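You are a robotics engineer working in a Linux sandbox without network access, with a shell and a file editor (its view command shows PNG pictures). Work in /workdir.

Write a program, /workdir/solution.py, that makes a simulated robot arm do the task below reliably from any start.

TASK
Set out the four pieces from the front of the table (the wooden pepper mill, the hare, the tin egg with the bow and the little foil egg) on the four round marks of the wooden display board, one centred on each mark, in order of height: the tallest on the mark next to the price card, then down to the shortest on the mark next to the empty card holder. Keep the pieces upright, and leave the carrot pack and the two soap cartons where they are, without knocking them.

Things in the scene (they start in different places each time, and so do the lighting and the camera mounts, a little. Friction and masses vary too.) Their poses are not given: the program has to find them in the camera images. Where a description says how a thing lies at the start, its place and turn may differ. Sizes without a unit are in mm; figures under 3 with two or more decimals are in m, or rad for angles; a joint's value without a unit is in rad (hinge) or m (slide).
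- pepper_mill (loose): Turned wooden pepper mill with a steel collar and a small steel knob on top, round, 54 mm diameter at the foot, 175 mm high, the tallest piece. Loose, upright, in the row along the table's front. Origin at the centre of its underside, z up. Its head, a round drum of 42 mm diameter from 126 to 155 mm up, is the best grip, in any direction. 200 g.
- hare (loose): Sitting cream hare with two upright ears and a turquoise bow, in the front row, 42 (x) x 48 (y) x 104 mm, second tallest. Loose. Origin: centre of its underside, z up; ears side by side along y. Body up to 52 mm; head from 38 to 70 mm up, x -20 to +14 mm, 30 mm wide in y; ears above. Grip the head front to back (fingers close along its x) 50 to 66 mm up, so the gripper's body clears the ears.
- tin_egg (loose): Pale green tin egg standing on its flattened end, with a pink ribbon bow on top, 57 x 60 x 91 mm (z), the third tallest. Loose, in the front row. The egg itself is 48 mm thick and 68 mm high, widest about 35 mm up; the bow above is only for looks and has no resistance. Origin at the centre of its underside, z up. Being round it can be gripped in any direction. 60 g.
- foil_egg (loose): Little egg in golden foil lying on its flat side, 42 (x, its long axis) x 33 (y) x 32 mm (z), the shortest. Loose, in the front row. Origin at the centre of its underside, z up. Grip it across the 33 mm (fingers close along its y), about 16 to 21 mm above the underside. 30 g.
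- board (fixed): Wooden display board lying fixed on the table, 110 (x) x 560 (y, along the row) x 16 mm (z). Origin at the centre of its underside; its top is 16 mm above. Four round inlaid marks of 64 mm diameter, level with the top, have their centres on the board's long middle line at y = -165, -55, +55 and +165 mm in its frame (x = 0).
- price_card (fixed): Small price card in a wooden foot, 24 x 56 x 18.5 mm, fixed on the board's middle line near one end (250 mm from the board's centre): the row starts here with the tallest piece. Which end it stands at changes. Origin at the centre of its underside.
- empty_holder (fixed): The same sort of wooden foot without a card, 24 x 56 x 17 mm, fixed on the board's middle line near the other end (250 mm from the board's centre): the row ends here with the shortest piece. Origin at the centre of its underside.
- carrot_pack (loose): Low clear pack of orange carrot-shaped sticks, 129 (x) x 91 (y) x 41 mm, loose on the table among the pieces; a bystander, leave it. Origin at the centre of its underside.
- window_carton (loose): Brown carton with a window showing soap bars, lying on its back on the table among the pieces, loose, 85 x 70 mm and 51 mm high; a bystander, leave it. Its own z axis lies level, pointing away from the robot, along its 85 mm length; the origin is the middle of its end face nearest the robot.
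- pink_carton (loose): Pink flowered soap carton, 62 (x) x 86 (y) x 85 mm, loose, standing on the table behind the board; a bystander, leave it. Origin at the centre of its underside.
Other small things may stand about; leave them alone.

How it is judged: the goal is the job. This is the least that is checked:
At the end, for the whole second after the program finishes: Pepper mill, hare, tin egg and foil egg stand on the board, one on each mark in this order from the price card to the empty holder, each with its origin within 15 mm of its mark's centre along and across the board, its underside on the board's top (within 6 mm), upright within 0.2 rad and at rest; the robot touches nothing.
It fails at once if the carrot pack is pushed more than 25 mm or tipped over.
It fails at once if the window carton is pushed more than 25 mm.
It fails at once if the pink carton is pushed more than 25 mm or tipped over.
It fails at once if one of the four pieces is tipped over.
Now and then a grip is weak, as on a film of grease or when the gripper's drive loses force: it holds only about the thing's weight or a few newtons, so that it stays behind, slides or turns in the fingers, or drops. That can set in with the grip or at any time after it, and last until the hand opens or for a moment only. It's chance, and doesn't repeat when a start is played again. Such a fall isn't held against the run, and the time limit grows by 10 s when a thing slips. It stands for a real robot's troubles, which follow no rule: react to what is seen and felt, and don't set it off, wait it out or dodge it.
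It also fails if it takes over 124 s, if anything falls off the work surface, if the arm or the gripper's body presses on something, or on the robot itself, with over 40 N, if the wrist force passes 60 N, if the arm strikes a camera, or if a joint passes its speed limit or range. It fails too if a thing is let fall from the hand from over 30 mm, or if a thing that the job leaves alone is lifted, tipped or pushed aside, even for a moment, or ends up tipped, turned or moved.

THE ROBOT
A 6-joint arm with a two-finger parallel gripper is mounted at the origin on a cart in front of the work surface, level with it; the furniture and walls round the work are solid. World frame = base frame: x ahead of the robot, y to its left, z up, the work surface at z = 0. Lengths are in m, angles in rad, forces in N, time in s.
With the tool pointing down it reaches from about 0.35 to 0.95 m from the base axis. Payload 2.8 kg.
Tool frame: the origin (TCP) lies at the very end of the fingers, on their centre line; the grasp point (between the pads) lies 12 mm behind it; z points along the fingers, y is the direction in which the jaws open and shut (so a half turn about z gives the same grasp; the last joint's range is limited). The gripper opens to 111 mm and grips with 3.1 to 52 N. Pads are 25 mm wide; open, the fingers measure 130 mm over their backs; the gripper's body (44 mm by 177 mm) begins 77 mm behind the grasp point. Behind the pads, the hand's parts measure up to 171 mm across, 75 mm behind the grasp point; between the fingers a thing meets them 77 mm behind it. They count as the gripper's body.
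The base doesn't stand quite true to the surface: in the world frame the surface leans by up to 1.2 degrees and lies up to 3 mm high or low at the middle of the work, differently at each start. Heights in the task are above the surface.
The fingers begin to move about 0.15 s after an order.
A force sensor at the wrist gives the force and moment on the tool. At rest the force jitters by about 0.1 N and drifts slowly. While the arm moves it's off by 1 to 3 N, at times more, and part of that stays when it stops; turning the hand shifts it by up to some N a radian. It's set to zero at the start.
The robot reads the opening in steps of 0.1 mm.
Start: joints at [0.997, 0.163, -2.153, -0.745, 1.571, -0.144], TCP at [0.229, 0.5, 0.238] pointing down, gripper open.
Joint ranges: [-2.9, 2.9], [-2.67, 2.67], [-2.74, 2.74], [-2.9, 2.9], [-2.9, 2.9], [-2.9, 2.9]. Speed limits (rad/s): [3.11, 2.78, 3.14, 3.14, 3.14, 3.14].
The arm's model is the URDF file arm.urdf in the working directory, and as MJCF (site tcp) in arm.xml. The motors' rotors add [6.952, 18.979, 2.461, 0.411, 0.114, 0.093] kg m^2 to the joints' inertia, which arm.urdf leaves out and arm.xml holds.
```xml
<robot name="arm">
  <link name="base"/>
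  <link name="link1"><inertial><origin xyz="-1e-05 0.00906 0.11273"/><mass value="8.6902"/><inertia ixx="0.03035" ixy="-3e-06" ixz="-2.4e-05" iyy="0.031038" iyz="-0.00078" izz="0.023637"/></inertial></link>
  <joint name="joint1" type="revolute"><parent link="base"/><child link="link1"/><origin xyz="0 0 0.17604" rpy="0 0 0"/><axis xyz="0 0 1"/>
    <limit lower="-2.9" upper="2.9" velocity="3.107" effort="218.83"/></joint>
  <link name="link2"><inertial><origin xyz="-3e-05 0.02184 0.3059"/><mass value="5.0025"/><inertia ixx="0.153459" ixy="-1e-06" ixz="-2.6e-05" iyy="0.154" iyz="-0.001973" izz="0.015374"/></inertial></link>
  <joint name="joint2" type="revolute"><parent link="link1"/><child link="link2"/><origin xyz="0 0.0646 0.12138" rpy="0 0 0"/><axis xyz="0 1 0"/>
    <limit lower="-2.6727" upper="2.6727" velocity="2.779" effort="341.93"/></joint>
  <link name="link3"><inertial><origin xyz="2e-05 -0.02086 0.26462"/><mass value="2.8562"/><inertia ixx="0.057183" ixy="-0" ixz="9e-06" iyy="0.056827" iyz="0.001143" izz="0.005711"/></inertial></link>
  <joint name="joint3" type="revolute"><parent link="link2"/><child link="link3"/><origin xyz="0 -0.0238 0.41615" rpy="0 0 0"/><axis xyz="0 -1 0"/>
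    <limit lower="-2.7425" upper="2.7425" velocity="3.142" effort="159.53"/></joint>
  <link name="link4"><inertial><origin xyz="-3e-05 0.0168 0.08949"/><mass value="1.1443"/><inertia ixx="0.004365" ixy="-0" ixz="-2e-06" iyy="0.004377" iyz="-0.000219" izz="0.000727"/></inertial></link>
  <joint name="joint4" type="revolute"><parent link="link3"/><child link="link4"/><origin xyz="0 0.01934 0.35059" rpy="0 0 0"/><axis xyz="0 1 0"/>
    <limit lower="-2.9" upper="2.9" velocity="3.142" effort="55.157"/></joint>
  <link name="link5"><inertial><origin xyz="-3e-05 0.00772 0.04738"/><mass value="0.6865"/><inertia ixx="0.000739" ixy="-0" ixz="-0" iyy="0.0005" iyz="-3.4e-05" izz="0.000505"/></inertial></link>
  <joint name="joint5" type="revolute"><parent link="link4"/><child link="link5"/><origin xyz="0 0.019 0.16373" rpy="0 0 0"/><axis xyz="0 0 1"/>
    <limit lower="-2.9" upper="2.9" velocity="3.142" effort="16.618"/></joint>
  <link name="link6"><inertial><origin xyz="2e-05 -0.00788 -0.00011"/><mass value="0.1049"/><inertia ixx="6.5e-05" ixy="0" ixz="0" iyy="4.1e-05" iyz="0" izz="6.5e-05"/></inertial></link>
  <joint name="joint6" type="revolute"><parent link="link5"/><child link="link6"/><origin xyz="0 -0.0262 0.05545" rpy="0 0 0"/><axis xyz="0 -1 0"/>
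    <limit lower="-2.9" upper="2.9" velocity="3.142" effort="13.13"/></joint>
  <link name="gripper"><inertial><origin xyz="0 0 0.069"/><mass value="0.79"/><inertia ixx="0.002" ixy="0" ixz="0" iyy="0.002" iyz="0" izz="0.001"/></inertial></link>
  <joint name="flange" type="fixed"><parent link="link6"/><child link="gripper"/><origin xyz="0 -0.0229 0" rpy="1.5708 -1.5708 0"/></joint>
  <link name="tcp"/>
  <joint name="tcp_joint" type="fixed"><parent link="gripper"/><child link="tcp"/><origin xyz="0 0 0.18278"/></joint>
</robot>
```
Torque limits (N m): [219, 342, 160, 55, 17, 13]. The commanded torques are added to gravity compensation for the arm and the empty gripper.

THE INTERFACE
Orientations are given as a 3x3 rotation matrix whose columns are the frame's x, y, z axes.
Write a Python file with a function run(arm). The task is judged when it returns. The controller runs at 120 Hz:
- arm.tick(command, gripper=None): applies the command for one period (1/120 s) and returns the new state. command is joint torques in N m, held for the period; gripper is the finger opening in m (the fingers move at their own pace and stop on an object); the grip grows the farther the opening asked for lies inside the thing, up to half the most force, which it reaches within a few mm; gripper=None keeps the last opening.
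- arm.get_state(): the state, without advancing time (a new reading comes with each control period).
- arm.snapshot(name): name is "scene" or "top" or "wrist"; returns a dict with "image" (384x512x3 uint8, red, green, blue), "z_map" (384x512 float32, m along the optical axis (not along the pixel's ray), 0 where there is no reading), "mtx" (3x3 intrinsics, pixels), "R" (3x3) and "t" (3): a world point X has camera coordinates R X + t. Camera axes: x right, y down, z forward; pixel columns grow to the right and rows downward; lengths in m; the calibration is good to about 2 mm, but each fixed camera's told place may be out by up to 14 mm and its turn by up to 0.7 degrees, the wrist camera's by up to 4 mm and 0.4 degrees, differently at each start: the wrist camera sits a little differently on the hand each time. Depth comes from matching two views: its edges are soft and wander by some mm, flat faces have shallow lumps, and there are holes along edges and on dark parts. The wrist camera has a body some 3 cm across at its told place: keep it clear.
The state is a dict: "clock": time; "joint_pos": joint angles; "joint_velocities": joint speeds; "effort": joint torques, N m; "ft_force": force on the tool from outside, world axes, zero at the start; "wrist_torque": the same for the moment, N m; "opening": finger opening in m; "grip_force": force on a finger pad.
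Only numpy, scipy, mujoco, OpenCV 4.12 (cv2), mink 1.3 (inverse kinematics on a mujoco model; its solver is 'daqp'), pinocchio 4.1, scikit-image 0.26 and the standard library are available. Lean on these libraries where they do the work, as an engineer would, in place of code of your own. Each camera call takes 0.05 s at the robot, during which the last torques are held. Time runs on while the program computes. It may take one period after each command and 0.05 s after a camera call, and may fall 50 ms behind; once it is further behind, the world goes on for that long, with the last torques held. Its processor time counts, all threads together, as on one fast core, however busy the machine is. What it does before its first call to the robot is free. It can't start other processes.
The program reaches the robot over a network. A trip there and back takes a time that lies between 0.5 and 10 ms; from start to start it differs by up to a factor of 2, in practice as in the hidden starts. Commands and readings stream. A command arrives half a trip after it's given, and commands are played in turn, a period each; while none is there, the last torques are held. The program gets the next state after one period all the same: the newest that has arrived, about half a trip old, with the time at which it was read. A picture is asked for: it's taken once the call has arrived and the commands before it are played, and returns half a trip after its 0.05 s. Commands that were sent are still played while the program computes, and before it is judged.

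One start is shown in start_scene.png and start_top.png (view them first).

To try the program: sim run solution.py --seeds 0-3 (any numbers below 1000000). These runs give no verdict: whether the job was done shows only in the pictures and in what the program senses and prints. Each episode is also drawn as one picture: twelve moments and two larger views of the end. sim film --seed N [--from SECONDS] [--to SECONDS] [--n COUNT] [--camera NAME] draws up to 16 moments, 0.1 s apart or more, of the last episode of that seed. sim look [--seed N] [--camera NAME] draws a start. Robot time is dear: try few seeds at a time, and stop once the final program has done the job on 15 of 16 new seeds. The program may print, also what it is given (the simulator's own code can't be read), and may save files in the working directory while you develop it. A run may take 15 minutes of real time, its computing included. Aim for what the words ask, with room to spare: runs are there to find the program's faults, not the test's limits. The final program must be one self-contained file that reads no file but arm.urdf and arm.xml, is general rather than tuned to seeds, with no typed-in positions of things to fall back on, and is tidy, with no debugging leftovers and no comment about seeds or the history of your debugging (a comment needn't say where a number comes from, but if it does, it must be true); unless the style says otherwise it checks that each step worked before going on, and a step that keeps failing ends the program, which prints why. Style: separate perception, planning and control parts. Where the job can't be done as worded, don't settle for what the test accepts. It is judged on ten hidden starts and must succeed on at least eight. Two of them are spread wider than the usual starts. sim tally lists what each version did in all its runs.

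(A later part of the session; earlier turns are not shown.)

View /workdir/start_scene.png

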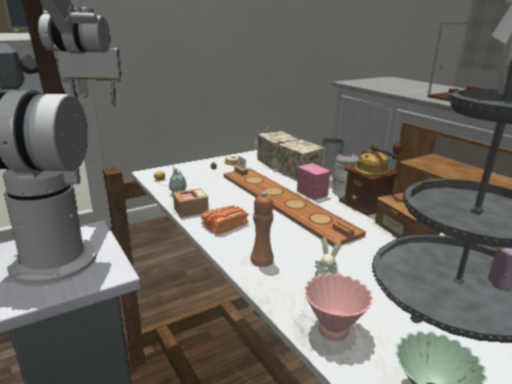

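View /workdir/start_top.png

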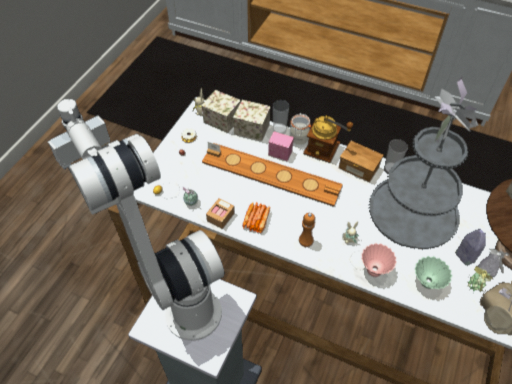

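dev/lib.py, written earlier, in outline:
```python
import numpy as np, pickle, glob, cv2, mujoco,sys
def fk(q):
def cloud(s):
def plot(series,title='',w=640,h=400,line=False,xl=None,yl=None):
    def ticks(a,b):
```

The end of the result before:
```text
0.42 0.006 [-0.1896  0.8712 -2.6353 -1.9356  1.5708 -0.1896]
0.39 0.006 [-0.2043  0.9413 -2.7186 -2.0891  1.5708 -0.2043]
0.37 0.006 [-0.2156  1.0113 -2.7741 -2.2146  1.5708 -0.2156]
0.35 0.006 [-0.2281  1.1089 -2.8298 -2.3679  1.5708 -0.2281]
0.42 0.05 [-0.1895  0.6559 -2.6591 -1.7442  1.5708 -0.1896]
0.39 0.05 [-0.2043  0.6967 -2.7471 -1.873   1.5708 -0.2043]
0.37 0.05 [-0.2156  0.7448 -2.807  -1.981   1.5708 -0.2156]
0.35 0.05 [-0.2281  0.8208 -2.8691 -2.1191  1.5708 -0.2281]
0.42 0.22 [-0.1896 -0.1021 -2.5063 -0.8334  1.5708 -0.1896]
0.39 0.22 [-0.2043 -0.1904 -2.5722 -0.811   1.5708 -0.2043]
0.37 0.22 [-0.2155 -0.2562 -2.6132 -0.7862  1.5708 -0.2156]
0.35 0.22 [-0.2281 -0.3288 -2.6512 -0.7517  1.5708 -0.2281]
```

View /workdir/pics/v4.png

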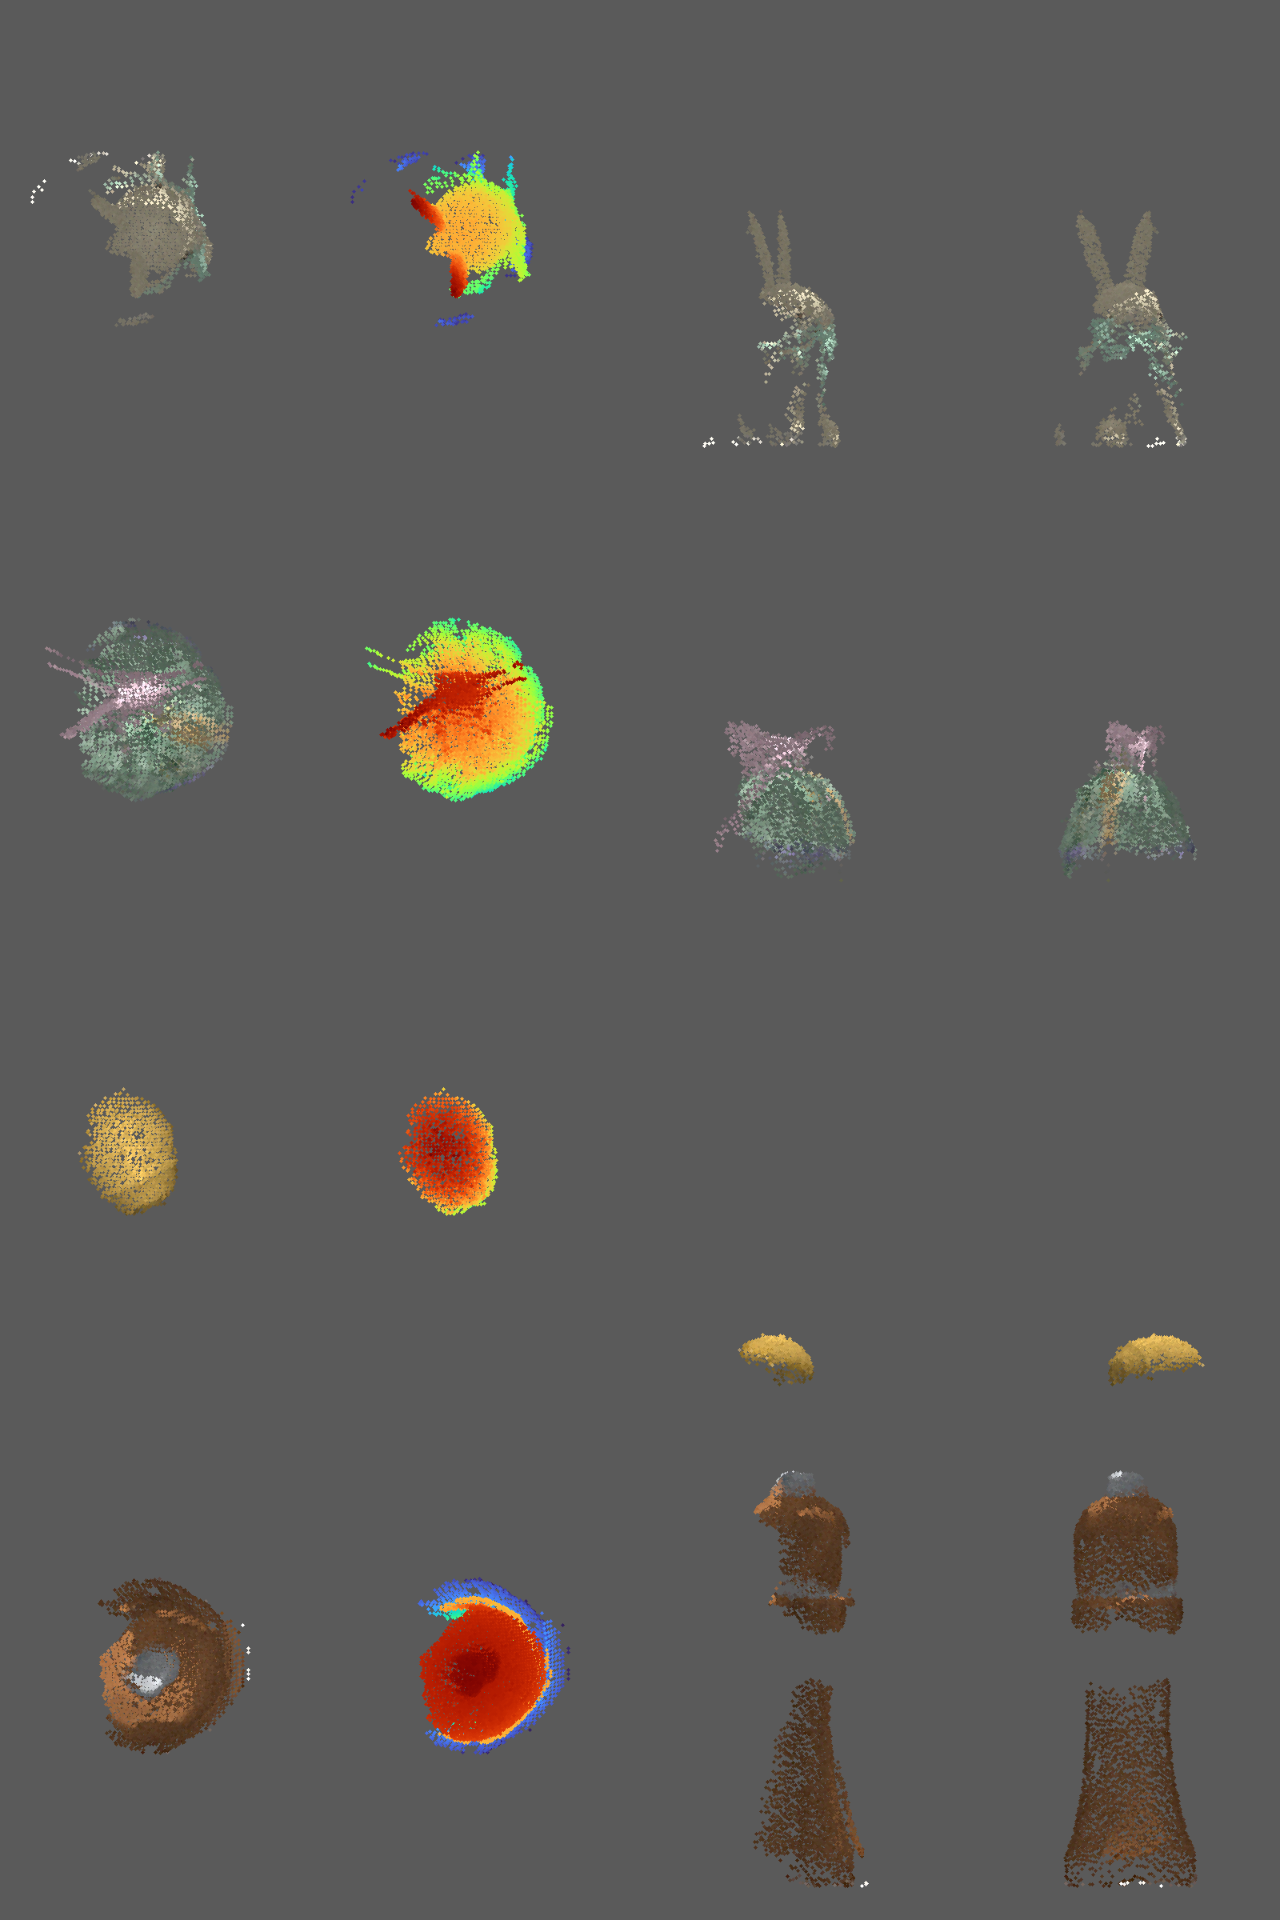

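```bash
cd /workdir; cat > solution.py <<'E'
"""Set out four pieces on the marks of a display board, tallest next to the price card.

Perception  surveys the table with the wrist camera, calibrates that camera on the board's
            marks, builds a height map and finds the pieces in it.
Planning    chooses the hand's turn for each grip and a low route round the other things.
Control     turns routes into joint trajectories and tracks them with joint torques.
Task        strings these together and checks each step.

Lengths are in m, angles in rad. Unless said otherwise, places are in the table frame: the
world frame levelled so that the work surface is z = 0. A hand pose is (x, y, z, yaw) of the
TCP, with the fingers pointing straight down and the tool's x axis at the angle yaw.
"""
from dataclasses import dataclass, replace

import cv2
import mink
import mujoco
import numpy as np
from scipy import ndimage, sparse
from scipy.optimize import least_squares
from scipy.sparse.csgraph import dijkstra
from scipy.spatial.transform import Rotation, Slerp

cv2.setNumThreads(1)


class Failure(Exception):
    """A step could not be done; the message says why."""


# ======================================================================================
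# What is known of the things
# ======================================================================================

@dataclass(frozen=True)
class Kind:
    name: str
    height: float
    radius: float        # of the footprint
    tcp_height: float    # of the finger tips above the underside, when gripped
    width: float         # between the pads, when gripped
    round: bool          # can be gripped from any direction
    band: tuple          # heights between which the gripped part is fitted
    core: tuple          # the gripped part is an ellipsoid with its centre at this height ...
    axes: tuple          # ... and these half axes (along the pads, along the jaws, up)


MILL = Kind("pepper mill", 0.175, 0.027, 0.128, 0.042, True,
            (0.128, 0.162), 0.149, (0.021, 0.021, 0.017))
HARE = Kind("hare", 0.104, 0.028, 0.046, 0.034, False,
            (0.055, 0.069), 0.054, (0.015, 0.017, 0.016))
TIN_EGG = Kind("tin egg", 0.091, 0.026, 0.018, 0.048, True,
               (0.034, 0.062), 0.033, (0.024, 0.024, 0.035))
FOIL_EGG = Kind("foil egg", 0.032, 0.021, 0.005, 0.033, False,
                (0.016, 0.036), 0.0155, (0.021, 0.0165, 0.0165))
KINDS = (MILL, HARE, TIN_EGG, FOIL_EGG)
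HARE_HEAD_OFFSET = 0.003     # the head's centre lies this far in front of the hare's origin

BOARD_WIDTH, BOARD_LENGTH, BOARD_TOP = 0.110, 0.560, 0.016
MARK_OFFSETS = np.array([-0.165, -0.055, 0.055, 0.165])
MARK_RADIUS = 0.032
HOLDER_OFFSET = 0.250


@dataclass(frozen=True)
class Piece:
    kind: Kind
    origin: np.ndarray   # (x, y) of the centre of the underside
    grip: np.ndarray     # (x, y) of the centre of the gripped part
    ground: float        # height of what it stands on
    yaw: float           # a hand yaw that fits it


@dataclass(frozen=True)
class Board:
    centre: np.ndarray
    angle: float         # direction of its length

    def point(self, along):
        return self.centre + np.multiply.outer(along, unit(self.angle))

    def outside(self, xy):
        """Signed distance of points from the board's outline, negative on the board."""
        local = (np.asarray(xy) - self.centre) @ turn(self.angle)
        return box_distance(local, (BOARD_LENGTH / 2, BOARD_WIDTH / 2))

    def ground(self, xy):
        return np.where(self.outside(xy) < 0, BOARD_TOP, 0.0)


def unit(angle):
    return np.array([np.cos(angle), np.sin(angle)])


def turn(angle):
    return np.column_stack([unit(angle), unit(angle + np.pi / 2)])


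def wrap(angle):
    return (angle + np.pi) % (2 * np.pi) - np.pi


def box_distance(xy, half_size):
    """Signed distance of points from a rectangle about the origin."""
    dx, dy = np.abs(xy[..., 0]) - half_size[0], np.abs(xy[..., 1]) - half_size[1]
    return np.hypot(np.maximum(dx, 0), np.maximum(dy, 0)) + np.minimum(np.maximum(dx, dy), 0)


def rigid(rotation, translation):
    frame = np.eye(4)
    frame[:3, :3], frame[:3, 3] = rotation, translation
    return frame


def transform(frame, points):
    return points @ frame[:3, :3].T + frame[:3, 3]


def hand_frame(pose, roll=0.0):
    """The tool frame of a hand pose; roll swings the fingers about the world's x axis."""
    rotation = Rotation.from_euler("xzx", [np.pi, pose[3], roll])
    return rigid(rotation.as_matrix(), pose[:3])


# ======================================================================================
# Perception
# ======================================================================================

CELL = 0.004
MAP_LOW, MAP_SHAPE = np.array([0.26, -0.70]), (170, 330)     # covers the arm's reach ahead
MAP_XY = MAP_LOW + CELL * (np.stack(np.indices(MAP_SHAPE), axis=-1) + 0.5)
HAND_DEPTH = 0.19            # whatever is nearer to the wrist camera is the hand or in it


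def cell_of(xy):
    index = np.floor((np.asarray(xy) - MAP_LOW) / CELL).astype(int)
    index = np.clip(index, 0, np.array(MAP_SHAPE) - 1)
    return index[..., 0], index[..., 1]


class View:
    """One picture from the wrist camera."""

    def __init__(self, snapshot):
        self.image, self.depth, self.mtx = snapshot["image"], snapshot["z_map"], snapshot["mtx"]
        self.told = np.linalg.inv(rigid(snapshot["R"], snapshot["t"]))

    def rays(self, u, v):
        k = self.mtx
        return np.stack([(u - k[0, 2]) / k[0, 0], (v - k[1, 2]) / k[1, 1], np.ones_like(u)], -1)

    def pixels(self, points):
        return (points @ self.mtx.T)[..., :2] / points[..., 2:]

    def sound(self):
        """Mask of the depth readings that do not lie on a blurred edge."""
        kernel = np.ones((3, 3), np.uint8)
        nearest = cv2.erode(np.where(self.depth > 0, self.depth, np.float32(9)), kernel)
        return (self.depth > 0) & (cv2.dilate(self.depth, kernel) - nearest < 0.03 * self.depth)

    def cloud(self, mask):
        """Points in the camera frame, and their colours."""
        v, u = np.nonzero(mask)
        return self.rays(u, v) * self.depth[v, u, None], self.image[v, u]

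    def scenery(self):
        return self.cloud(self.sound() & (self.depth > HAND_DEPTH) & (self.depth < 1.0))


@dataclass(frozen=True)
class Calibration:
    mount: np.ndarray    # the true camera frame in the told one
    table: np.ndarray    # the table frame in the world

    @staticmethod
    def from_vector(x):
        """x: the camera's turn (3) and shift (3), the table's lean (2) and height."""
        return Calibration(rigid(Rotation.from_rotvec(x[:3]).as_matrix(), x[3:6]),
                           rigid(Rotation.from_rotvec([x[6], x[7], 0]).as_matrix(), [0, 0, x[8]]))

    def camera(self, view):
        """The camera frame of a view, in the table frame."""
        return np.linalg.inv(self.table) @ view.told @ self.mount

    def cloud(self, views):
        """Points in the table frame that lie over the map, and their colours."""
        points, colours = [], []
        for view in views:
            seen, colour = view.scenery()
            seen = transform(self.camera(view), seen)
            low, high = MAP_LOW, MAP_LOW + CELL * np.array(MAP_SHAPE)
            keep = ((seen[:, 0] > low[0]) & (seen[:, 0] < high[0]) & (seen[:, 1] > low[1])
                    & (seen[:, 1] < high[1]) & (seen[:, 2] > -0.02))
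            points.append(seen[keep])
            colours.append(colour[keep])
        return np.concatenate(points), np.concatenate(colours)


def height_map(points):
    """Height of the top in each cell, NaN where nothing was seen. Lone points are dropped."""
    cells = np.ravel_multi_index(cell_of(points[:, :2]), MAP_SHAPE)
    heights = points[:, 2]
    raised = np.flatnonzero(heights > 0.024)
    voxels = np.floor(points[raised] / 0.008).astype(np.int64) @ [1 << 20, 1 << 10, 1]
    _, which, counts = np.unique(voxels, return_inverse=True, return_counts=True)
    keep = np.ones(len(points), bool)
    keep[raised[counts[which] < 4]] = False
    top = np.full(MAP_SHAPE[0] * MAP_SHAPE[1], -np.inf)
    np.maximum.at(top, cells[keep], heights[keep])
    return np.where(np.isfinite(top), top, np.nan).reshape(MAP_SHAPE)


def bare_table_points(view):
    """A sample of the points that may be bare table: grey, near z = 0. Camera frame."""
    sample = np.zeros(view.depth.shape, bool)
    sample[4::12, 4::12] = True
    points, colours = view.cloud(sample & view.sound() & (view.depth < 0.7))
    grey = np.ptp(colours, axis=1) < 0.2 * colours.max(axis=1)
    return points[grey & (np.abs(transform(view.told, points)[:, 2]) < 0.025)]


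def find_board(heights):
    level = (np.abs(heights - BOARD_TOP) < 0.007).astype(np.uint8)
    level = cv2.morphologyEx(level, cv2.MORPH_CLOSE, np.ones((3, 3), np.uint8))
    labels, count = ndimage.label(ndimage.binary_opening(level, np.ones((5, 5))))
    if count == 0:
        raise Failure("the board is not to be seen")
    largest = labels == 1 + np.argmax(np.bincount(labels.ravel())[1:])
    centre, size, degrees = cv2.minAreaRect(MAP_XY[largest].astype(np.float32))
    if abs(max(size) - BOARD_LENGTH) > 0.03 or abs(min(size) - BOARD_WIDTH) > 0.02:
        raise Failure("nothing on the table has the board's size")
    return Board(np.array(centre), np.radians(degrees + (0 if size[0] > size[1] else 90)))


def sight_mark(view, camera, guess):
    """The ray through the centre of the mark near guess, or None if it is not in plain view."""
    step, half, search = 0.001, 52, 12
    offsets = step * (np.stack(np.indices((2 * half + 1,) * 2), axis=-1) - half)
    radius = np.linalg.norm(offsets, axis=-1)
    to_camera = np.linalg.inv(camera)
    patch = transform(to_camera, np.dstack([guess + offsets, np.full(radius.shape, BOARD_TOP)]))
    uv = view.pixels(patch).astype(np.float32)
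    depth = cv2.remap(view.depth, uv, None, cv2.INTER_NEAREST)
    if np.mean(np.abs(depth - patch[..., 2])[radius < MARK_RADIUS + 0.008] < 0.01) < 0.95:
        return None
    green = np.log1p(cv2.remap(view.image[..., 1], uv, None, cv2.INTER_LINEAR).astype(np.float32))
    dark_lines = cv2.morphologyEx(green, cv2.MORPH_BLACKHAT, np.ones((9, 9), np.uint8))
    ring = np.exp(-0.5 * ((radius - MARK_RADIUS) / 0.002) ** 2)[search:-search, search:-search]
    score = cv2.matchTemplate(dark_lines, ring.astype(np.float32), cv2.TM_CCOEFF_NORMED)
    if score.max() < 0.4:
        return None
    peak = np.array(ndimage.center_of_mass(np.maximum(score - 0.7 * score.max(), 0)))
    centre = transform(to_camera, np.append(guess + step * (peak - search), BOARD_TOP))
    return centre / centre[2]


def calibrate(views):
    """Fit the camera's mount, the table's plane and the board's place to all the views."""
    samples = [bare_table_points(view) for view in views]

    def table_heights(calibration):
        return np.concatenate([transform(calibration.camera(view), points)[:, 2]
                               for view, points in zip(views, samples)])

    def levelled(plane):
        return Calibration.from_vector(np.append(np.zeros(6), plane))

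    plane = least_squares(lambda p: table_heights(levelled(p)), np.zeros(3),
                          loss="cauchy", f_scale=0.003, x_scale=0.01).x
    rough = levelled(plane)
    board = find_board(height_map(rough.cloud(views)[0]))
    sightings = [(view, offset, ray) for view in views for offset in MARK_OFFSETS
                 if (ray := sight_mark(view, rough.camera(view), board.point(offset))) is not None]
    if len(sightings) < 6:
        raise Failure("the board's marks are not to be seen")

    def mark_misses(x):
        calibration, fitted, misses = Calibration.from_vector(x), Board(x[9:11], x[11]), []
        for view, offset, ray in sightings:
            camera = calibration.camera(view)
            eye, direction = camera[:3, 3], camera[:3, :3] @ ray
            hit = eye + direction * (BOARD_TOP - eye[2]) / direction[2]
            misses.append(hit[:2] - fitted.point(offset))
        return np.concatenate(misses)

    def residuals(x):
        return np.concatenate([table_heights(Calibration.from_vector(x)) / 0.004,
                               mark_misses(x) / 0.0007, x[:3] / 0.01, x[3:6] / 0.006])

    start = np.concatenate([np.zeros(6), plane, board.centre, [board.angle]])
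    x = least_squares(residuals, start, loss="soft_l1", x_scale=0.01, ftol=1e-5).x
    if np.median(np.abs(mark_misses(x))) > 0.002:
        raise Failure("the views do not agree on where the marks are")
    return Calibration.from_vector(x), Board(x[9:11], x[11])


def marks_from_card(board, points):
    """The marks' centres, starting at the end where a card stands up from its foot."""
    card = points[(points[:, 2] > BOARD_TOP + 0.026) & (points[:, 2] < BOARD_TOP + 0.07), :2]
    local = (card - board.centre) @ turn(board.angle)
    counts = [np.sum(box_distance(local - [end, 0], (0.025, 0.012)) < 0)
              for end in (-HOLDER_OFFSET, HOLDER_OFFSET)]
    if max(counts) < 10 + 3 * min(counts):
        raise Failure("cannot tell at which end the price card stands")
    return board.point(MARK_OFFSETS if counts[0] > counts[1] else -MARK_OFFSETS)


def long_axis(xy):
    direction = np.linalg.eigh(np.cov(xy.T))[1][:, 1]
    return np.arctan2(direction[1], direction[0])


def has_colour_of(kind, colours):
    red, green, blue = np.median(colours / (colours.sum(axis=1, keepdims=True) + 1.0), axis=0)
    return {MILL: red > 1.25 * green,
            HARE: 0.97 * green < red < 1.25 * green,
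            TIN_EGG: red < 0.97 * green,
            FOIL_EGG: red < 1.6 * green and green > 1.4 * blue}[kind]


def fit_piece(kind, points, colours, near, board):
    """Fit an upright piece to the points round near. Returns it and its misfit, or None."""
    ground = float(board.ground(near))
    close = np.hypot(points[:, 0] - near[0], points[:, 1] - near[1]) < kind.radius + 0.008
    points, colours = points[close] - [0, 0, ground], colours[close]
    in_band = (points[:, 2] > kind.band[0]) & (points[:, 2] < kind.band[1])
    if in_band.sum() < 40 or not has_colour_of(kind, colours[in_band]):
        return None
    if not -0.014 < np.sort(points[:, 2])[-5] - kind.height < 0.008:
        return None
    part = points[in_band][::1 + in_band.sum() // 600]
    ears = points[points[:, 2] > 0.078, :2]
    yaw = long_axis(ears if kind is HARE else part[:, :2])

    def distances(x):
        angle = x[2] if kind is FOIL_EGG else yaw
        local = np.column_stack([(part[:, :2] - x[:2]) @ turn(angle),
                                 np.maximum(part[:, 2] - kind.core, 0)]) / kind.axes
        size = np.linalg.norm(local, axis=1)
        return size * (size - 1) / np.linalg.norm(local / kind.axes, axis=1)

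    start = np.append(part[:, :2].mean(axis=0), yaw)
    fit = least_squares(distances, start, loss="cauchy", f_scale=0.001,
                        x_scale=[0.01, 0.01, 0.5], ftol=1e-5)
    misfit = np.median(np.abs(fit.fun))
    if misfit > 0.002:
        return None
    origin = grip = fit.x[:2]
    if kind is HARE:
        across = unit(yaw + np.pi / 2)
        backward = across * np.sign((ears.mean(axis=0) - grip) @ across)
        origin = grip + HARE_HEAD_OFFSET * backward
    return Piece(kind, origin, grip, ground, fit.x[2]), misfit


def find_piece(kind, points, colours, board, region):
    """The best match for an upright piece of this kind within region (a map mask), or None."""
    raised = points[:, 2] > 0.01
    points, colours = points[raised], colours[raised]
    above_ground = height_map(points) - board.ground(MAP_XY)
    blobs = ndimage.binary_closing(above_ground > kind.band[0] + 0.003)
    labels, _ = ndimage.label(blobs, np.ones((3, 3)))
    matches = []
    for label, box in enumerate(ndimage.find_objects(labels), start=1):
        xy = MAP_XY[box][labels[box] == label]
        centre = xy.mean(axis=0)
        if len(xy) > 12 and np.ptp(xy, axis=0).max() < 0.075 and region[cell_of(centre)]:
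            matches.append(fit_piece(kind, points, colours, centre, board))
    matches = [match for match in matches if match]
    return min(matches, key=lambda match: match[1])[0] if matches else None


def disc(centre, radius):
    return np.linalg.norm(MAP_XY - centre, axis=-1) < radius


class Scene:
    """What is known of the table: the board, its marks, the pieces and all other things."""

    def __init__(self, views):
        self.calibration, self.board = calibrate(views)
        points, colours = self.calibration.cloud(views)
        self.marks = dict(zip(KINDS, marks_from_card(self.board, points)))
        heights = height_map(points)
        self.tabletop = ndimage.binary_fill_holes(ndimage.binary_closing(heights > -0.006))
        in_front = MAP_XY[..., 0] < self.board.centre[0] + BOARD_WIDTH
        self.pieces = {}
        for kind in KINDS:
            piece = find_piece(kind, points, colours, self.board, in_front)
            if piece is None:
                raise Failure(f"the {kind.name} is not to be seen")
            self.pieces[kind] = piece
        ground = self.board.ground(MAP_XY)
        flat = ~(heights > ground + 0.006)
        flat |= (np.abs(self.board.outside(MAP_XY)) < 0.008) & (heights < BOARD_TOP + 0.006)
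        for piece in self.pieces.values():
            flat |= disc(piece.origin, piece.kind.radius + 0.012)
        self.fixed = np.where(flat, ground, heights)

    def heights(self, without=None):
        """The height map with the pieces where they now stand."""
        heights = self.fixed.copy()
        for kind, piece in self.pieces.items():
            if kind is not without:
                heights[disc(piece.origin, kind.radius + 0.002)] = piece.ground + kind.height
        return heights

    def update(self, kind, view, near):
        """Find a piece anew in a view. Returns it, or None."""
        points, colours = self.calibration.cloud([view])
        piece = find_piece(kind, points, colours, self.board, disc(near, 0.15))
        if piece is not None:
            self.pieces[kind] = piece
        return piece


class HeldShape:
    """How a piece looks to the wrist camera just after it was gripped."""

    def __init__(self, view, calibration, piece):
        near = view.sound() & (view.depth < HAND_DEPTH + 0.05)
        points = transform(calibration.camera(view), view.cloud(near)[0])
        inside = ((np.linalg.norm(points[:, :2] - piece.grip, axis=1) < piece.kind.width / 2 - 0.002)
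                  & (points[:, 2] > piece.ground + piece.kind.band[0])
                  & (points[:, 2] < piece.ground + piece.kind.height + 0.003))
        self.mask = np.zeros_like(near)
        self.mask[near] = inside
        self.depth = view.depth[self.mask]
        if len(self.depth) < 100:
            raise Failure(f"the {piece.kind.name} is not to be seen between the fingers")

    def shift(self, view):
        """About how far the piece has moved in the hand since."""
        depth = view.depth[self.mask]
        change = np.abs(depth - self.depth)[depth > 0]
        return np.percentile(change, 65) if len(change) else np.inf


# ======================================================================================
# Planning
# ======================================================================================

TRAVEL_HEIGHT = 0.225        # of the TCP when the hand is empty: above the mill on the board
CARRY_GAP = 0.008            # under a carried piece, so that it cannot fall far
CARRY_SPEED, STEP_SPEED, TURN_SPEED = 0.13, 0.07, 0.9
MIN_RADIUS = 0.405           # nearer to the base, the elbow comes close to its limit
MAX_TWIST = np.radians(115)  # of the hand from pointing its camera away from the base


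@dataclass(frozen=True)
class Part:
    """A rounded rectangle in the hand's plan view, solid from its underside upwards."""
    centre: tuple
    half_size: tuple
    rounding: float
    underside: float     # above the TCP

    def distance(self, local):
        return box_distance(local - self.centre, self.half_size) - self.rounding


def hand_parts(opening):
    """The fingers, their carriages, the body, the camera and the wrist."""
    return [Part((0, 0), (0.0125, opening / 2 + 0.010), 0, 0.0),
            Part((0, 0), (0.0125, opening / 2 + 0.014), 0, 0.035),
            Part((0, 0), (0.022, opening / 2 + 0.030), 0, 0.078),
            Part((0, 0), (0.022, 0.0885), 0, 0.089),
            Part((0.076, -0.012), (0, 0), 0.022, 0.141),
            Part((0, 0), (0, 0), 0.055, 0.175)]


def loaded_parts(kind):
    return hand_parts(kind.width) + [Part((0, 0), (0, 0), kind.radius, -kind.tcp_height)]


def raised_cells(heights, xy, above):
    """Places and heights of the cells higher than above that a hand at xy could meet."""
    chosen = (heights > above) & disc(xy, 0.135)
    return MAP_XY[chosen], heights[chosen]


def side_clearances(heights, position, yaws, opening):
    """For each yaw, the least gap beside the hand as it comes straight down to position."""
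    xy, tops = raised_cells(heights, position[:2], position[2] - 0.002)
    local = np.stack([(xy - position[:2]) @ turn(yaw) for yaw in yaws])
    gaps = np.full(len(yaws), 0.05)
    for part in hand_parts(opening):
        level = tops > position[2] + part.underside - (0.006 if part.underside else 0.002)
        gaps = np.minimum(gaps, part.distance(local[:, level]).min(axis=1, initial=1.0))
    return gaps


def lowest_heights(heights, poses, parts, margin):
    """For each (x, y, yaw), the TCP height at which the parts would touch what is below."""
    lowest = np.full(len(poses), -min(part.underside for part in parts))
    chosen = heights > 0
    cells, cell_tops = MAP_XY[chosen], heights[chosen]
    for i, (x, y, yaw) in enumerate(poses):
        near = (np.abs(cells[:, 0] - x) < 0.125) & (np.abs(cells[:, 1] - y) < 0.125)
        local, tops = (cells[near] - [x, y]) @ turn(yaw), cell_tops[near]
        for part in parts:
            high = tops - part.underside > lowest[i]
            under = tops[high][part.distance(local[high]) < margin]
            lowest[i] = max(lowest[i], under.max(initial=-1.0) - part.underside)
    return lowest


def twist(xy, yaw):
    return yaw - np.arctan2(xy[..., 1], xy[..., 0])


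@dataclass(frozen=True)
class Grasp:
    pose: np.ndarray
    opening: float       # of the fingers on the way down
    clearance: float


def plan_grasp(scene, piece, hand_yaw):
    """The grip with room beside the fingers that asks for the least turning."""
    kind = piece.kind
    if kind.round:
        yaws = np.radians(np.arange(-180, 180, 6))
        skews = np.zeros(len(yaws))
    else:
        skews = np.tile(np.radians([0, -6, 6, -12, 12]), 2)
        yaws = wrap(piece.yaw + skews + np.repeat([0, np.pi], 5))
    allowed = np.abs(twist(piece.grip, yaws)) < MAX_TWIST
    yaws, skews = yaws[allowed], skews[allowed]
    position = np.append(piece.grip, piece.ground + kind.tcp_height)
    heights = scene.heights(without=kind)
    for play in (0.012, 0.009, 0.006):
        opening = kind.width + 2 * play
        gaps = side_clearances(heights, position, yaws, opening)
        merit = (np.minimum(gaps, 0.02) - 0.04 * np.abs(skews)
                 - 0.002 * np.abs(yaws) - 0.001 * np.abs(yaws - hand_yaw))
        best = np.argmax(merit)
        if gaps[best] > play - 0.002:
            break
    return Grasp(np.append(position, yaws[best]), opening, gaps[best])


def plan_transit(scene, start, goal):
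    """Hand poses from start to above goal, clear of all that stands on the table."""
    line = np.linspace(np.delete(start, 2), np.delete(goal, 2), 12)
    tall = scene.heights()
    tall[tall < 0.15] = 0
    height = max(TRAVEL_HEIGHT, lowest_heights(tall, line, hand_parts(0.111), 0.015).max() + 0.02)
    ends = np.insert(line[[0, -1]], 2, height, axis=1)
    return ends if height > start[2] + 0.01 else ends[1:]


def route_costs(scene, kind, heights, yaws):
    """Cost per metre of carrying a piece low, for each yaw and each cell of the map."""
    parts = loaded_parts(kind)
    top_level = BOARD_TOP + kind.tcp_height
    in_the_way = [(heights > top_level + part.underside + 0.002).astype(np.uint8) for part in parts]
    from_edge = CELL * ndimage.distance_transform_edt(scene.tabletop)
    base = (1.0 + 4.0 * (np.abs(scene.board.outside(MAP_XY)) < kind.radius + 0.012)
            + 20.0 * (from_edge < 0.06) + 300.0 * disc(np.zeros(2), MIN_RADIUS))
    offsets = CELL * (np.stack(np.indices((51, 51)), axis=-1) - 25)
    costs = []
    for yaw in yaws:
        blocked = np.zeros(MAP_SHAPE, np.uint8)
        for part, things in zip(parts, in_the_way):
            blocked |= cv2.dilate(things, (part.distance(offsets @ turn(yaw)) < 0).astype(np.uint8))
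        room = CELL * cv2.distanceTransform(1 - blocked, cv2.DIST_L2, 5)
        costs.append(base + 60.0 * np.exp(-room / 0.008) + 2.0 * np.exp(-room / 0.03)
                     + 300.0 * (np.abs(twist(MAP_XY, yaw)) > MAX_TWIST + 0.2))
    return np.array(costs)


def cheapest_route(costs, spacing, start, goal, end_costs):
    """Dijkstra's search on a (yaw, x, y) grid, to the goal cell at whichever yaw is best."""
    nodes = np.arange(costs.size).reshape(costs.shape)
    sources, targets, weights = [], [], []
    for move in ((0, 1, 0), (0, 0, 1), (0, 1, 1), (0, 1, -1), (1, 0, 0)):
        a = tuple(slice(max(-d, 0), n - max(d, 0)) for d, n in zip(move, costs.shape))
        b = tuple(slice(max(d, 0), n - max(-d, 0)) for d, n in zip(move, costs.shape))
        sources.append(nodes[a].ravel())
        targets.append(nodes[b].ravel())
        weights.append((0.5 * spacing * np.linalg.norm(move) * (costs[a] + costs[b])).ravel())
    graph = sparse.csr_matrix((np.concatenate(weights),
                               (np.concatenate(sources), np.concatenate(targets))),
                              shape=(costs.size, costs.size))
    totals, before = dijkstra(graph, directed=False, indices=nodes[start], return_predecessors=True)
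    ends = nodes[:, goal[0], goal[1]]
    route = [ends[np.argmin(totals[ends] + end_costs)]]
    while before[route[-1]] >= 0:
        route.append(before[route[-1]])
    return np.column_stack(np.unravel_index(route[::-1], costs.shape))


def plan_carry(scene, piece, grasp):
    """Hand poses from just above the grip to just above the piece's mark, and their times."""
    kind, mark, start = piece.kind, scene.marks[piece.kind], grasp.pose
    heights = scene.heights(without=kind)
    turns = np.radians(np.arange(-240, 241, 12))
    turns = turns[(np.abs(start[3] + turns) < MAX_TWIST) | (np.abs(turns) < 1.0)]
    yaws = start[3] + turns
    release = np.append(mark, BOARD_TOP + kind.tcp_height)
    gaps = side_clearances(heights, release, yaws, grasp.opening)
    end_costs = 20.0 * np.maximum(0.025 - gaps, 0) + 1000.0 * (gaps < 0.006)

    stride = 2
    costs = route_costs(scene, kind, heights, yaws)[:, ::stride, ::stride]
    ends = np.array([cell_of(start[:2]), cell_of(mark)]) // stride
    low, high = np.maximum(ends.min(axis=0) - 16, 0), ends.max(axis=0) + 17
    route = cheapest_route(costs[:, low[0]:high[0], low[1]:high[1]], stride * CELL,
                           (np.argmin(np.abs(turns)), *(ends[0] - low)), ends[1] - low, end_costs)
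    if gaps[route[-1, 0]] < 0.006:
        raise Failure(f"there is no room for the hand at the {kind.name}'s mark")
    cells = stride * (route[:, 1:] + low)
    path = np.column_stack([MAP_XY[cells[:, 0], cells[:, 1]], yaws[route[:, 0]]])
    goal = mark + turn(turns[route[-1, 0]]) @ (piece.grip - piece.origin)
    path = np.vstack([np.delete(start, 2), path[1:-1], np.append(goal, path[-1, 2])])
    path = np.pad(path, ((4, 4), (0, 0)), mode="reflect", reflect_type="odd")
    path = ndimage.gaussian_filter1d(path, 1.5, axis=0, radius=4)[4:-4]

    needed = lowest_heights(heights, path, loaded_parts(kind), 0.004) + CARRY_GAP
    needed = ndimage.maximum_filter1d(needed, 3)
    steps = np.linalg.norm(np.diff(path[:, :2], axis=0), axis=1)
    along = np.append(0, np.cumsum(steps))
    z = np.max(needed - np.abs(along[:, None] - along), axis=1)
    fall = z - kind.tcp_height - scene.board.ground(path[:, :2])
    speeds = np.where(np.maximum(fall[1:], fall[:-1]) > CARRY_GAP + 0.002, STEP_SPEED, CARRY_SPEED)
    durations = np.maximum(np.hypot(steps, np.diff(z)) / speeds,
                           np.abs(np.diff(path[:, 2])) / TURN_SPEED)
    return np.insert(path, 2, z, axis=1), np.maximum(durations, 0.01)


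def plan_refuge(scene, kind, route, pose):
    """The part of the route, onward or back, from pose to the nearest flat and bare ground."""
    xy = route[:, :2]
    from_things = CELL * ndimage.distance_transform_edt(
        scene.heights(without=kind) <= scene.board.ground(MAP_XY))
    safe = ((np.abs(scene.board.outside(xy)) > 0.8 * kind.radius)
            & (from_things[cell_of(xy)] > kind.radius))
    safe[[0, -1]] = True
    here = np.argmin(np.linalg.norm((route - pose) * [1, 1, 1, 0.05], axis=1))
    candidates = np.flatnonzero(safe)
    there = candidates[np.argmin(np.abs(candidates - here))]
    step = 1 if there >= here else -1
    return route[np.arange(here + step, there + step, step)]


# ======================================================================================
# Control
# ======================================================================================

PERIOD = 1 / 120
LEAD = 0.012                 # from a reading to the middle of the command that answers it
STIFFNESS, DAMPING, INTEGRAL = 400.0, 32.0, 1200.0           # per unit of inertia
DRY_FRICTION = np.array([14.1, 22.2, 11.0, 4.14, 1.0, 0.70])     # N m, measured on the arm
VISCOUS_FRICTION = np.array([17.2, 29.2, 7.2, 2.0, 0.5, 0.31])   # N m s/rad, likewise
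JOINT_SPEED = 1.6


class Robot:
    """Trajectory tracking by computed torque, and the gripper."""

    def __init__(self, arm):
        self.model = mujoco.MjModel.from_xml_path("arm.xml")
        self.model.opt.gravity[:] = 0            # the arm compensates gravity itself
        self.model.opt.disableflags |= mujoco.mjtDisableBit.mjDSBL_CONSTRAINT
        self.data = mujoco.MjData(self.model)
        self.configuration = mink.Configuration(self.model)
        self.tcp_task = mink.FrameTask("tcp", "site", position_cost=1.0, orientation_cost=0.3)
        self.arm = arm
        self.state = arm.get_state()
        self.target = self.state["joint_pos"].copy()
        self.opening = self.state["opening"]
        self.integral = np.zeros(6)
        self.force = np.zeros(3)                 # the wrist force, smoothed
        self.table = np.eye(4)

    @property
    def clock(self):
        return self.state["clock"]

    def frame(self):
        """The tool frame at the joints' target."""
        self.configuration.update(self.target)
        tcp = self.configuration.get_transform_frame_to_world("tcp", "site")
        return np.linalg.inv(self.table) @ tcp.as_matrix()

    def pose(self):
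        frame = self.frame()
        yaw = np.arctan2(frame[1, 0], frame[0, 0])
        azimuth = np.arctan2(frame[1, 3], frame[0, 3])
        return np.append(frame[:3, 3], azimuth + wrap(yaw - azimuth))

    def solve(self, frames):
        """Joint angles along a row of tool frames, starting from the present target."""
        self.configuration.update(self.target)
        joints = [self.target]
        for frame in frames:
            self.tcp_task.set_target(mink.SE3.from_matrix(self.table @ frame))
            for _ in range(20):
                if np.abs(self.tcp_task.compute_error(self.configuration)).max() < 5e-5:
                    break
                step = mink.solve_ik(self.configuration, [self.tcp_task], 1.0, "daqp", 1e-8, limits=[])
                self.configuration.integrate_inplace(step, 1.0)
            else:
                raise Failure(f"the arm cannot reach {frame[:3, 3].round(3)}")
            if np.any(np.abs(self.configuration.q) > self.model.jnt_range[:, 1] - 0.01):
                raise Failure(f"reaching {frame[:3, 3].round(3)} would pass a joint's range")
            joints.append(self.configuration.q)
        return np.array(joints)

    def send(self, torque):
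        self.state = self.arm.tick(torque, self.opening)
        self.force += 0.3 * (self.state["ft_force"] - self.force)

    def servo(self, position, velocity, velocity_ahead, acceleration):
        """One control period of tracking."""
        self.target = position
        error = position - self.state["joint_pos"]
        self.integral = np.clip(0.99 * self.integral + INTEGRAL * PERIOD * error, -1.0, 1.0)
        self.data.qpos[:], self.data.qvel[:] = self.state["joint_pos"], velocity_ahead
        self.data.qacc[:] = (acceleration + STIFFNESS * error + self.integral
                             + DAMPING * (velocity - self.state["joint_velocities"]))
        mujoco.mj_inverse(self.model, self.data)
        sliding = np.clip((velocity_ahead + 8.0 * error) / 0.003, -1, 1)
        self.send(self.data.qfrc_inverse + 0.95 * DRY_FRICTION * sliding
                  + VISCOUS_FRICTION * velocity_ahead)

    def hold(self, duration):
        """Stand still. Ends without torque, as friction holds the arm while the program thinks."""
        still, end = np.zeros(6), self.clock + duration
        while self.clock < end:
            self.servo(self.target, still, still, still)
        self.send(still)

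    def follow(self, frames, durations, blend=0.4, alarm=None, braking=0.1):
        """Move through tool frames. If alarm() gives a reason, brake and return that reason."""
        joints = self.solve(frames)
        durations = np.maximum(durations, np.abs(np.diff(joints, axis=0)).max(axis=1) / JOINT_SPEED)
        knots = np.append(0, np.cumsum(np.maximum(durations, 1e-3)))
        times = np.arange(-blend, knots[-1] + blend + PERIOD, PERIOD)
        window = np.hanning(round(blend / PERIOD))
        q = np.column_stack([np.convolve(np.interp(times, knots, column), window / window.sum(), "valid")
                             for column in joints.T])
        v = np.gradient(q, PERIOD, axis=0)
        a = np.gradient(v, PERIOD, axis=0)

        def at(table, time):
            i, share = divmod(min(time / PERIOD, len(table) - 1.001), 1)
            return (1 - share) * table[int(i)] + share * table[int(i) + 1]

        self.hold(0.01)
        time, rate, reason = 0.0, 1.0, None
        while rate > 0 and time < len(q) * PERIOD:
            before, ahead = self.clock, time + rate * LEAD
            slowing = 1 / braking if reason else 0.0
            self.servo(at(q, time), rate * at(v, time), rate * at(v, ahead),
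                       rate ** 2 * at(a, ahead) - slowing * at(v, ahead))
            time += rate * (self.clock - before)
            rate -= slowing * (self.clock - before)
            if alarm and not reason:
                reason = alarm()
        self.hold(0.06)
        if np.abs(self.target - self.state["joint_pos"]).max() > 0.02:
            raise Failure("the arm does not follow its commands")
        return reason

    def move(self, goals, speed, **options):
        """Move in straight lines through tool frames."""
        frames, durations, start = [], [], self.frame()
        for goal in goals:
            rotations = Rotation.from_matrix([start[:3, :3], goal[:3, :3]])
            length = np.linalg.norm(goal[:3, 3] - start[:3, 3])
            angle = (rotations[0].inv() * rotations[1]).magnitude()
            count = 1 + int(max(length / 0.02, angle / 0.15))
            shares = np.linspace(0, 1, count + 1)[1:]
            for share, rotation in zip(shares, Slerp([0, 1], rotations)(shares).as_matrix()):
                frames.append(rigid(rotation, (1 - share) * start[:3, 3] + share * goal[:3, 3]))
                durations.append(length / count / speed)
            start = goal
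        return self.follow(frames, durations, **options)

    def move_hand(self, poses, speed, **options):
        """Move in straight lines through hand poses, the yaw never going the other way round."""
        goals, start = [], self.pose()
        for pose in poses:
            goals += [hand_frame((start + pose) / 2), hand_frame(pose)]
            start = pose
        return self.move(goals, speed, **options)

    def move_to_height(self, height, speed, **options):
        pose = self.pose()
        pose[2] = height
        return self.move([hand_frame(pose)], speed, **options)

    def pushed_up(self, limit):
        """An alarm for the upward force on the hand growing by more than limit."""
        rest = self.force[2]
        return lambda: "contact" if self.force[2] - rest > limit else None

    def open_to(self, opening):
        self.opening, end = opening, self.clock + 1.5
        while abs(self.state["opening"] - opening) > 0.002:
            if self.clock > end:
                raise Failure("the fingers do not reach their opening")
            self.hold(0.02)

    def close(self):
        """Grip as hard as the gripper can, and wait until the fingers have stopped."""
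        self.opening, end = 0.0, self.clock + 1.5
        self.hold(0.3)
        while self.clock < end:
            before = self.state["opening"]
            self.hold(0.08)
            if abs(self.state["opening"] - before) < 0.0003:
                break

    def look(self):
        return View(self.arm.snapshot("wrist"))


# ======================================================================================
# Task
# ======================================================================================

# Hand poses and rolls that show the wrist camera the arm's reach from several sides.
SURVEY = (((0.52, 0.34, 0.30, 1.5), 0.0),
          ((0.56, 0.08, 0.30, 1.5), 0.0),
          ((0.55, -0.05, 0.38, 0.0), -0.75),
          ((0.55, -0.08, 0.32, 0.0), 0.5),
          ((0.56, -0.06, 0.30, -1.5), 0.0),
          ((0.48, -0.28, 0.30, -1.5), 0.0))
TRAVEL_SPEED, DESCENT_SPEED, TOUCH_SPEED = 0.45, 0.22, 0.012
CENTRED = 0.006              # a piece further from its mark is set again
MAX_TRIES = 5


class GripWatch:
    """An alarm for a piece that slips or a grip that weakens."""

    def __init__(self, robot, shape):
        self.robot, self.shape = robot, shape
        self.width, self.grip_force = robot.state["opening"], robot.state["grip_force"]
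        self.next_look = 0.0

    def __call__(self):
        state = self.robot.state
        if abs(state["opening"] - self.width) > 0.002:
            return "the fingers have moved"
        if state["grip_force"] < 0.4 * self.grip_force:
            return "the grip has weakened"
        if state["clock"] > self.next_look:
            self.next_look = state["clock"] + 0.16
            if self.shape.shift(self.robot.look()) > 0.003:
                return "it has moved in the hand"
        return None


class Job:
    def __init__(self, robot):
        self.robot = robot
        views = []
        for pose, roll in SURVEY:
            robot.move([hand_frame(np.array(pose), roll)], TRAVEL_SPEED)
            views.append(robot.look())
        self.scene = Scene(views)
        robot.table = self.scene.calibration.table

    def go_above(self, pose):
        self.robot.move_hand(plan_transit(self.scene, self.robot.pose(), pose), TRAVEL_SPEED)

    def locate(self, kind):
        """Look for a piece under the hand."""
        for _ in range(3):
            piece = self.scene.update(kind, self.robot.look(), self.robot.pose()[:2])
            if piece is not None:
                return piece
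            self.robot.hold(0.4)
        raise Failure(f"the {kind.name} is not to be seen standing upright")

    def withdraw(self, opening):
        self.robot.open_to(opening)
        self.robot.move_to_height(TRAVEL_HEIGHT, DESCENT_SPEED)

    def lower(self, kind):
        """Bring the hand down until the piece in it stands."""
        robot = self.robot
        standing = self.scene.board.ground(robot.pose()[:2]) + kind.tcp_height
        if robot.pose()[2] > standing + 0.012:
            if robot.move_to_height(standing + 0.008, 0.04, blend=0.2, alarm=robot.pushed_up(4.0),
                                    braking=0.03):
                return
        robot.move_to_height(standing - 0.002, TOUCH_SPEED, blend=0.15, alarm=robot.pushed_up(2.5),
                             braking=0.02)

    def transfer(self, kind):
        """One try at bringing a piece to its mark. Returns what went wrong, if anything."""
        robot, scene = self.robot, self.scene
        grasp = plan_grasp(scene, scene.pieces[kind], robot.pose()[3])
        robot.opening = grasp.opening
        self.go_above(grasp.pose)
        piece = self.locate(kind)
        grasp = plan_grasp(scene, piece, grasp.pose[3])
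        if grasp.clearance < 0.002:
            raise Failure(f"there is no room for the fingers beside the {kind.name}")
        route, durations = plan_carry(scene, piece, grasp)
        robot.open_to(grasp.opening)
        self.go_above(grasp.pose)
        trouble = robot.move_to_height(grasp.pose[2], DESCENT_SPEED, blend=0.5,
                                       alarm=robot.pushed_up(8.0), braking=0.04)
        if not trouble:
            robot.close()
            if abs(robot.state["opening"] - kind.width) > 0.01:
                trouble = "the fingers have not closed on it"
        if not trouble:
            watch = GripWatch(robot, HeldShape(robot.look(), scene.calibration, piece))
            trouble = (robot.move_to_height(route[0, 2], 0.05, blend=0.25, alarm=watch)
                       or robot.follow([hand_frame(pose) for pose in route[1:]], durations, alarm=watch))
            if trouble:
                refuge = plan_refuge(scene, kind, route, robot.pose())
                if len(refuge):
                    robot.move_hand(refuge, STEP_SPEED, blend=0.25)
            self.lower(kind)
        self.withdraw(grasp.opening)
        return trouble

    def set_out(self, kind):
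        for _ in range(MAX_TRIES):
            trouble = self.transfer(kind)
            miss = np.linalg.norm(self.locate(kind).origin - self.scene.marks[kind])
            if miss < CENTRED:
                print(f"{self.robot.clock:5.1f} s  {kind.name}: {1000 * miss:.1f} mm from its mark's centre")
                return
            print(f"{self.robot.clock:5.1f} s  {kind.name}: {trouble or 'it stands off centre'}; trying again")
        raise Failure(f"the {kind.name} is not on its mark after {MAX_TRIES} tries")

    def next_kind(self, waiting):
        """The tallest piece with good room round it, or else the one with the most room."""
        yaw = self.robot.pose()[3]
        return max(waiting, key=lambda kind: min(
            plan_grasp(self.scene, self.scene.pieces[kind], yaw).clearance, 0.008))

    def run(self):
        waiting = list(KINDS)
        while waiting:
            kind = self.next_kind(waiting)
            self.set_out(kind)
            waiting.remove(kind)


def run(arm):
    robot = Robot(arm)
    try:
        Job(robot).run()
        print("All four pieces stand on their marks.")
    except Failure as failure:
        print(f"Stopped: {failure}.")
    robot.hold(0.1)
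E
cat > dev/localsim.py <<'E'
import sys; sys.path.insert(0,'/workdir')
from lib import *
import solution as S
class Arm:
    def __init__(s,delay,fs=1.0):
        s.m=mujoco.MjModel.from_xml_path('arm.xml'); s.m.opt.gravity[:]=0; s.m.opt.timestep=1/960
        s.m.dof_frictionloss[:]=S.DRY_FRICTION*fs; s.m.dof_damping[:]=S.VISCOUS_FRICTION; s.m.opt.noslip_iterations=5; s.m.opt.integrator=3
        s.d=mujoco.MjData(s.m); s.d.qpos[:]=[0.997,0.163,-2.153,-0.745,1.571,-0.144]; s.delay=delay; s.hist=[s.st()]*(delay+1); s.tau=np.zeros(6); s.log=[]
    def st(s): return dict(clock=s.d.time,joint_pos=s.d.qpos+np.random.randn(6)*5e-6,joint_velocities=s.d.qvel+np.random.randn(6)*1e-3,ft_force=np.zeros(3),opening=0.111,grip_force=0)
    def get_state(s): return s.hist[-1-s.delay]
    def adv(s,n):
        for i in range(n): s.d.qfrc_applied[:]=s.tau; mujoco.mj_step(s.m,s.d); s.hist.append(s.st())
    def tick(s,t,g): s.tau=t; s.adv(8); return s.get_state()
    def snapshot(s,n): s.adv(56)
for delay,fs in ((1,1),(9,1),(16,1),(9,0.85),(9,1.2)):
    arm=Arm(delay,fs); r=S.Robot(arm); E=[]
    sv=r.servo
    def servo(p,*a):
        E.append(np.r_[r.clock,fk(p)[0]-fk(r.state['joint_pos'])[0],r.state['joint_velocities']]); sv(p,*a)
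    r.servo=servo
    for pose,roll in S.SURVEY: r.move([S.hand_frame(np.array(pose),roll)],0.45)
    n1=len(E); t1=r.clock
    r.move_to_height(0.02,0.22); r.hold(0.5); n2=len(E)
    nx=[0]
    def al():
        if r.clock>nx[0]: nx[0]=r.clock+.16; arm.snapshot('')
    r.move_hand([np.array([.55,-.2,.02,-1]),np.array([.55,.1,.02,0]),np.array([.65,.1,.036,0])],0.13,alarm=al)
    E=np.array(E); print(delay,fs,'t',round(t1,1),'survey',np.abs(E[:n1,1:4]).max(0)*1e3,'desc',np.abs(E[n1:n2,1:4]).max(0)*1e3,'rest',E[n2-1,1:4]*1e3,np.abs(E[n2-30:n2,4:]).max(),'carry',np.abs(E[n2:,1:4]).max(0)*1e3)
E
python dev/localsim.py
```

```text
1 1 t 7.9 survey [0.3229 0.4739 0.2406] desc [0.3754 0.2034 0.2633] rest [ 0.2603 -0.0254  0.2273] 0.002857879097532549 carry [0.8239 0.3434 0.5428]
9 1 t 7.9 survey [0.2857 0.284  0.2284] desc [0.1824 0.3634 0.1429] rest [ 0.0621 -0.2668  0.0846] 0.002978346692170373 carry [0.9897 0.5007 0.2853]
16 1 t 7.9 survey [0.4143 0.4943 0.284 ] desc [0.2182 0.3679 0.307 ] rest [ 0.0849 -0.2699  0.0692] 0.002385397960261132 carry [1.2578 0.9323 0.2722]
9 0.85 t 7.9 survey [0.4023 0.4254 0.4205] desc [0.5768 0.4631 0.3412] rest [ 0.0829 -0.056   0.0713] 0.0032936132901344815 carry [1.0112 0.6291 0.4651]
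9 1.2 t 7.9 survey [1.8749 1.2695 1.4209] desc [1.3667 1.858  1.1768] rest [ 0.2742 -0.9859  0.4988] 0.0026705930051540436 carry [1.3931 1.3477 1.2365]
```

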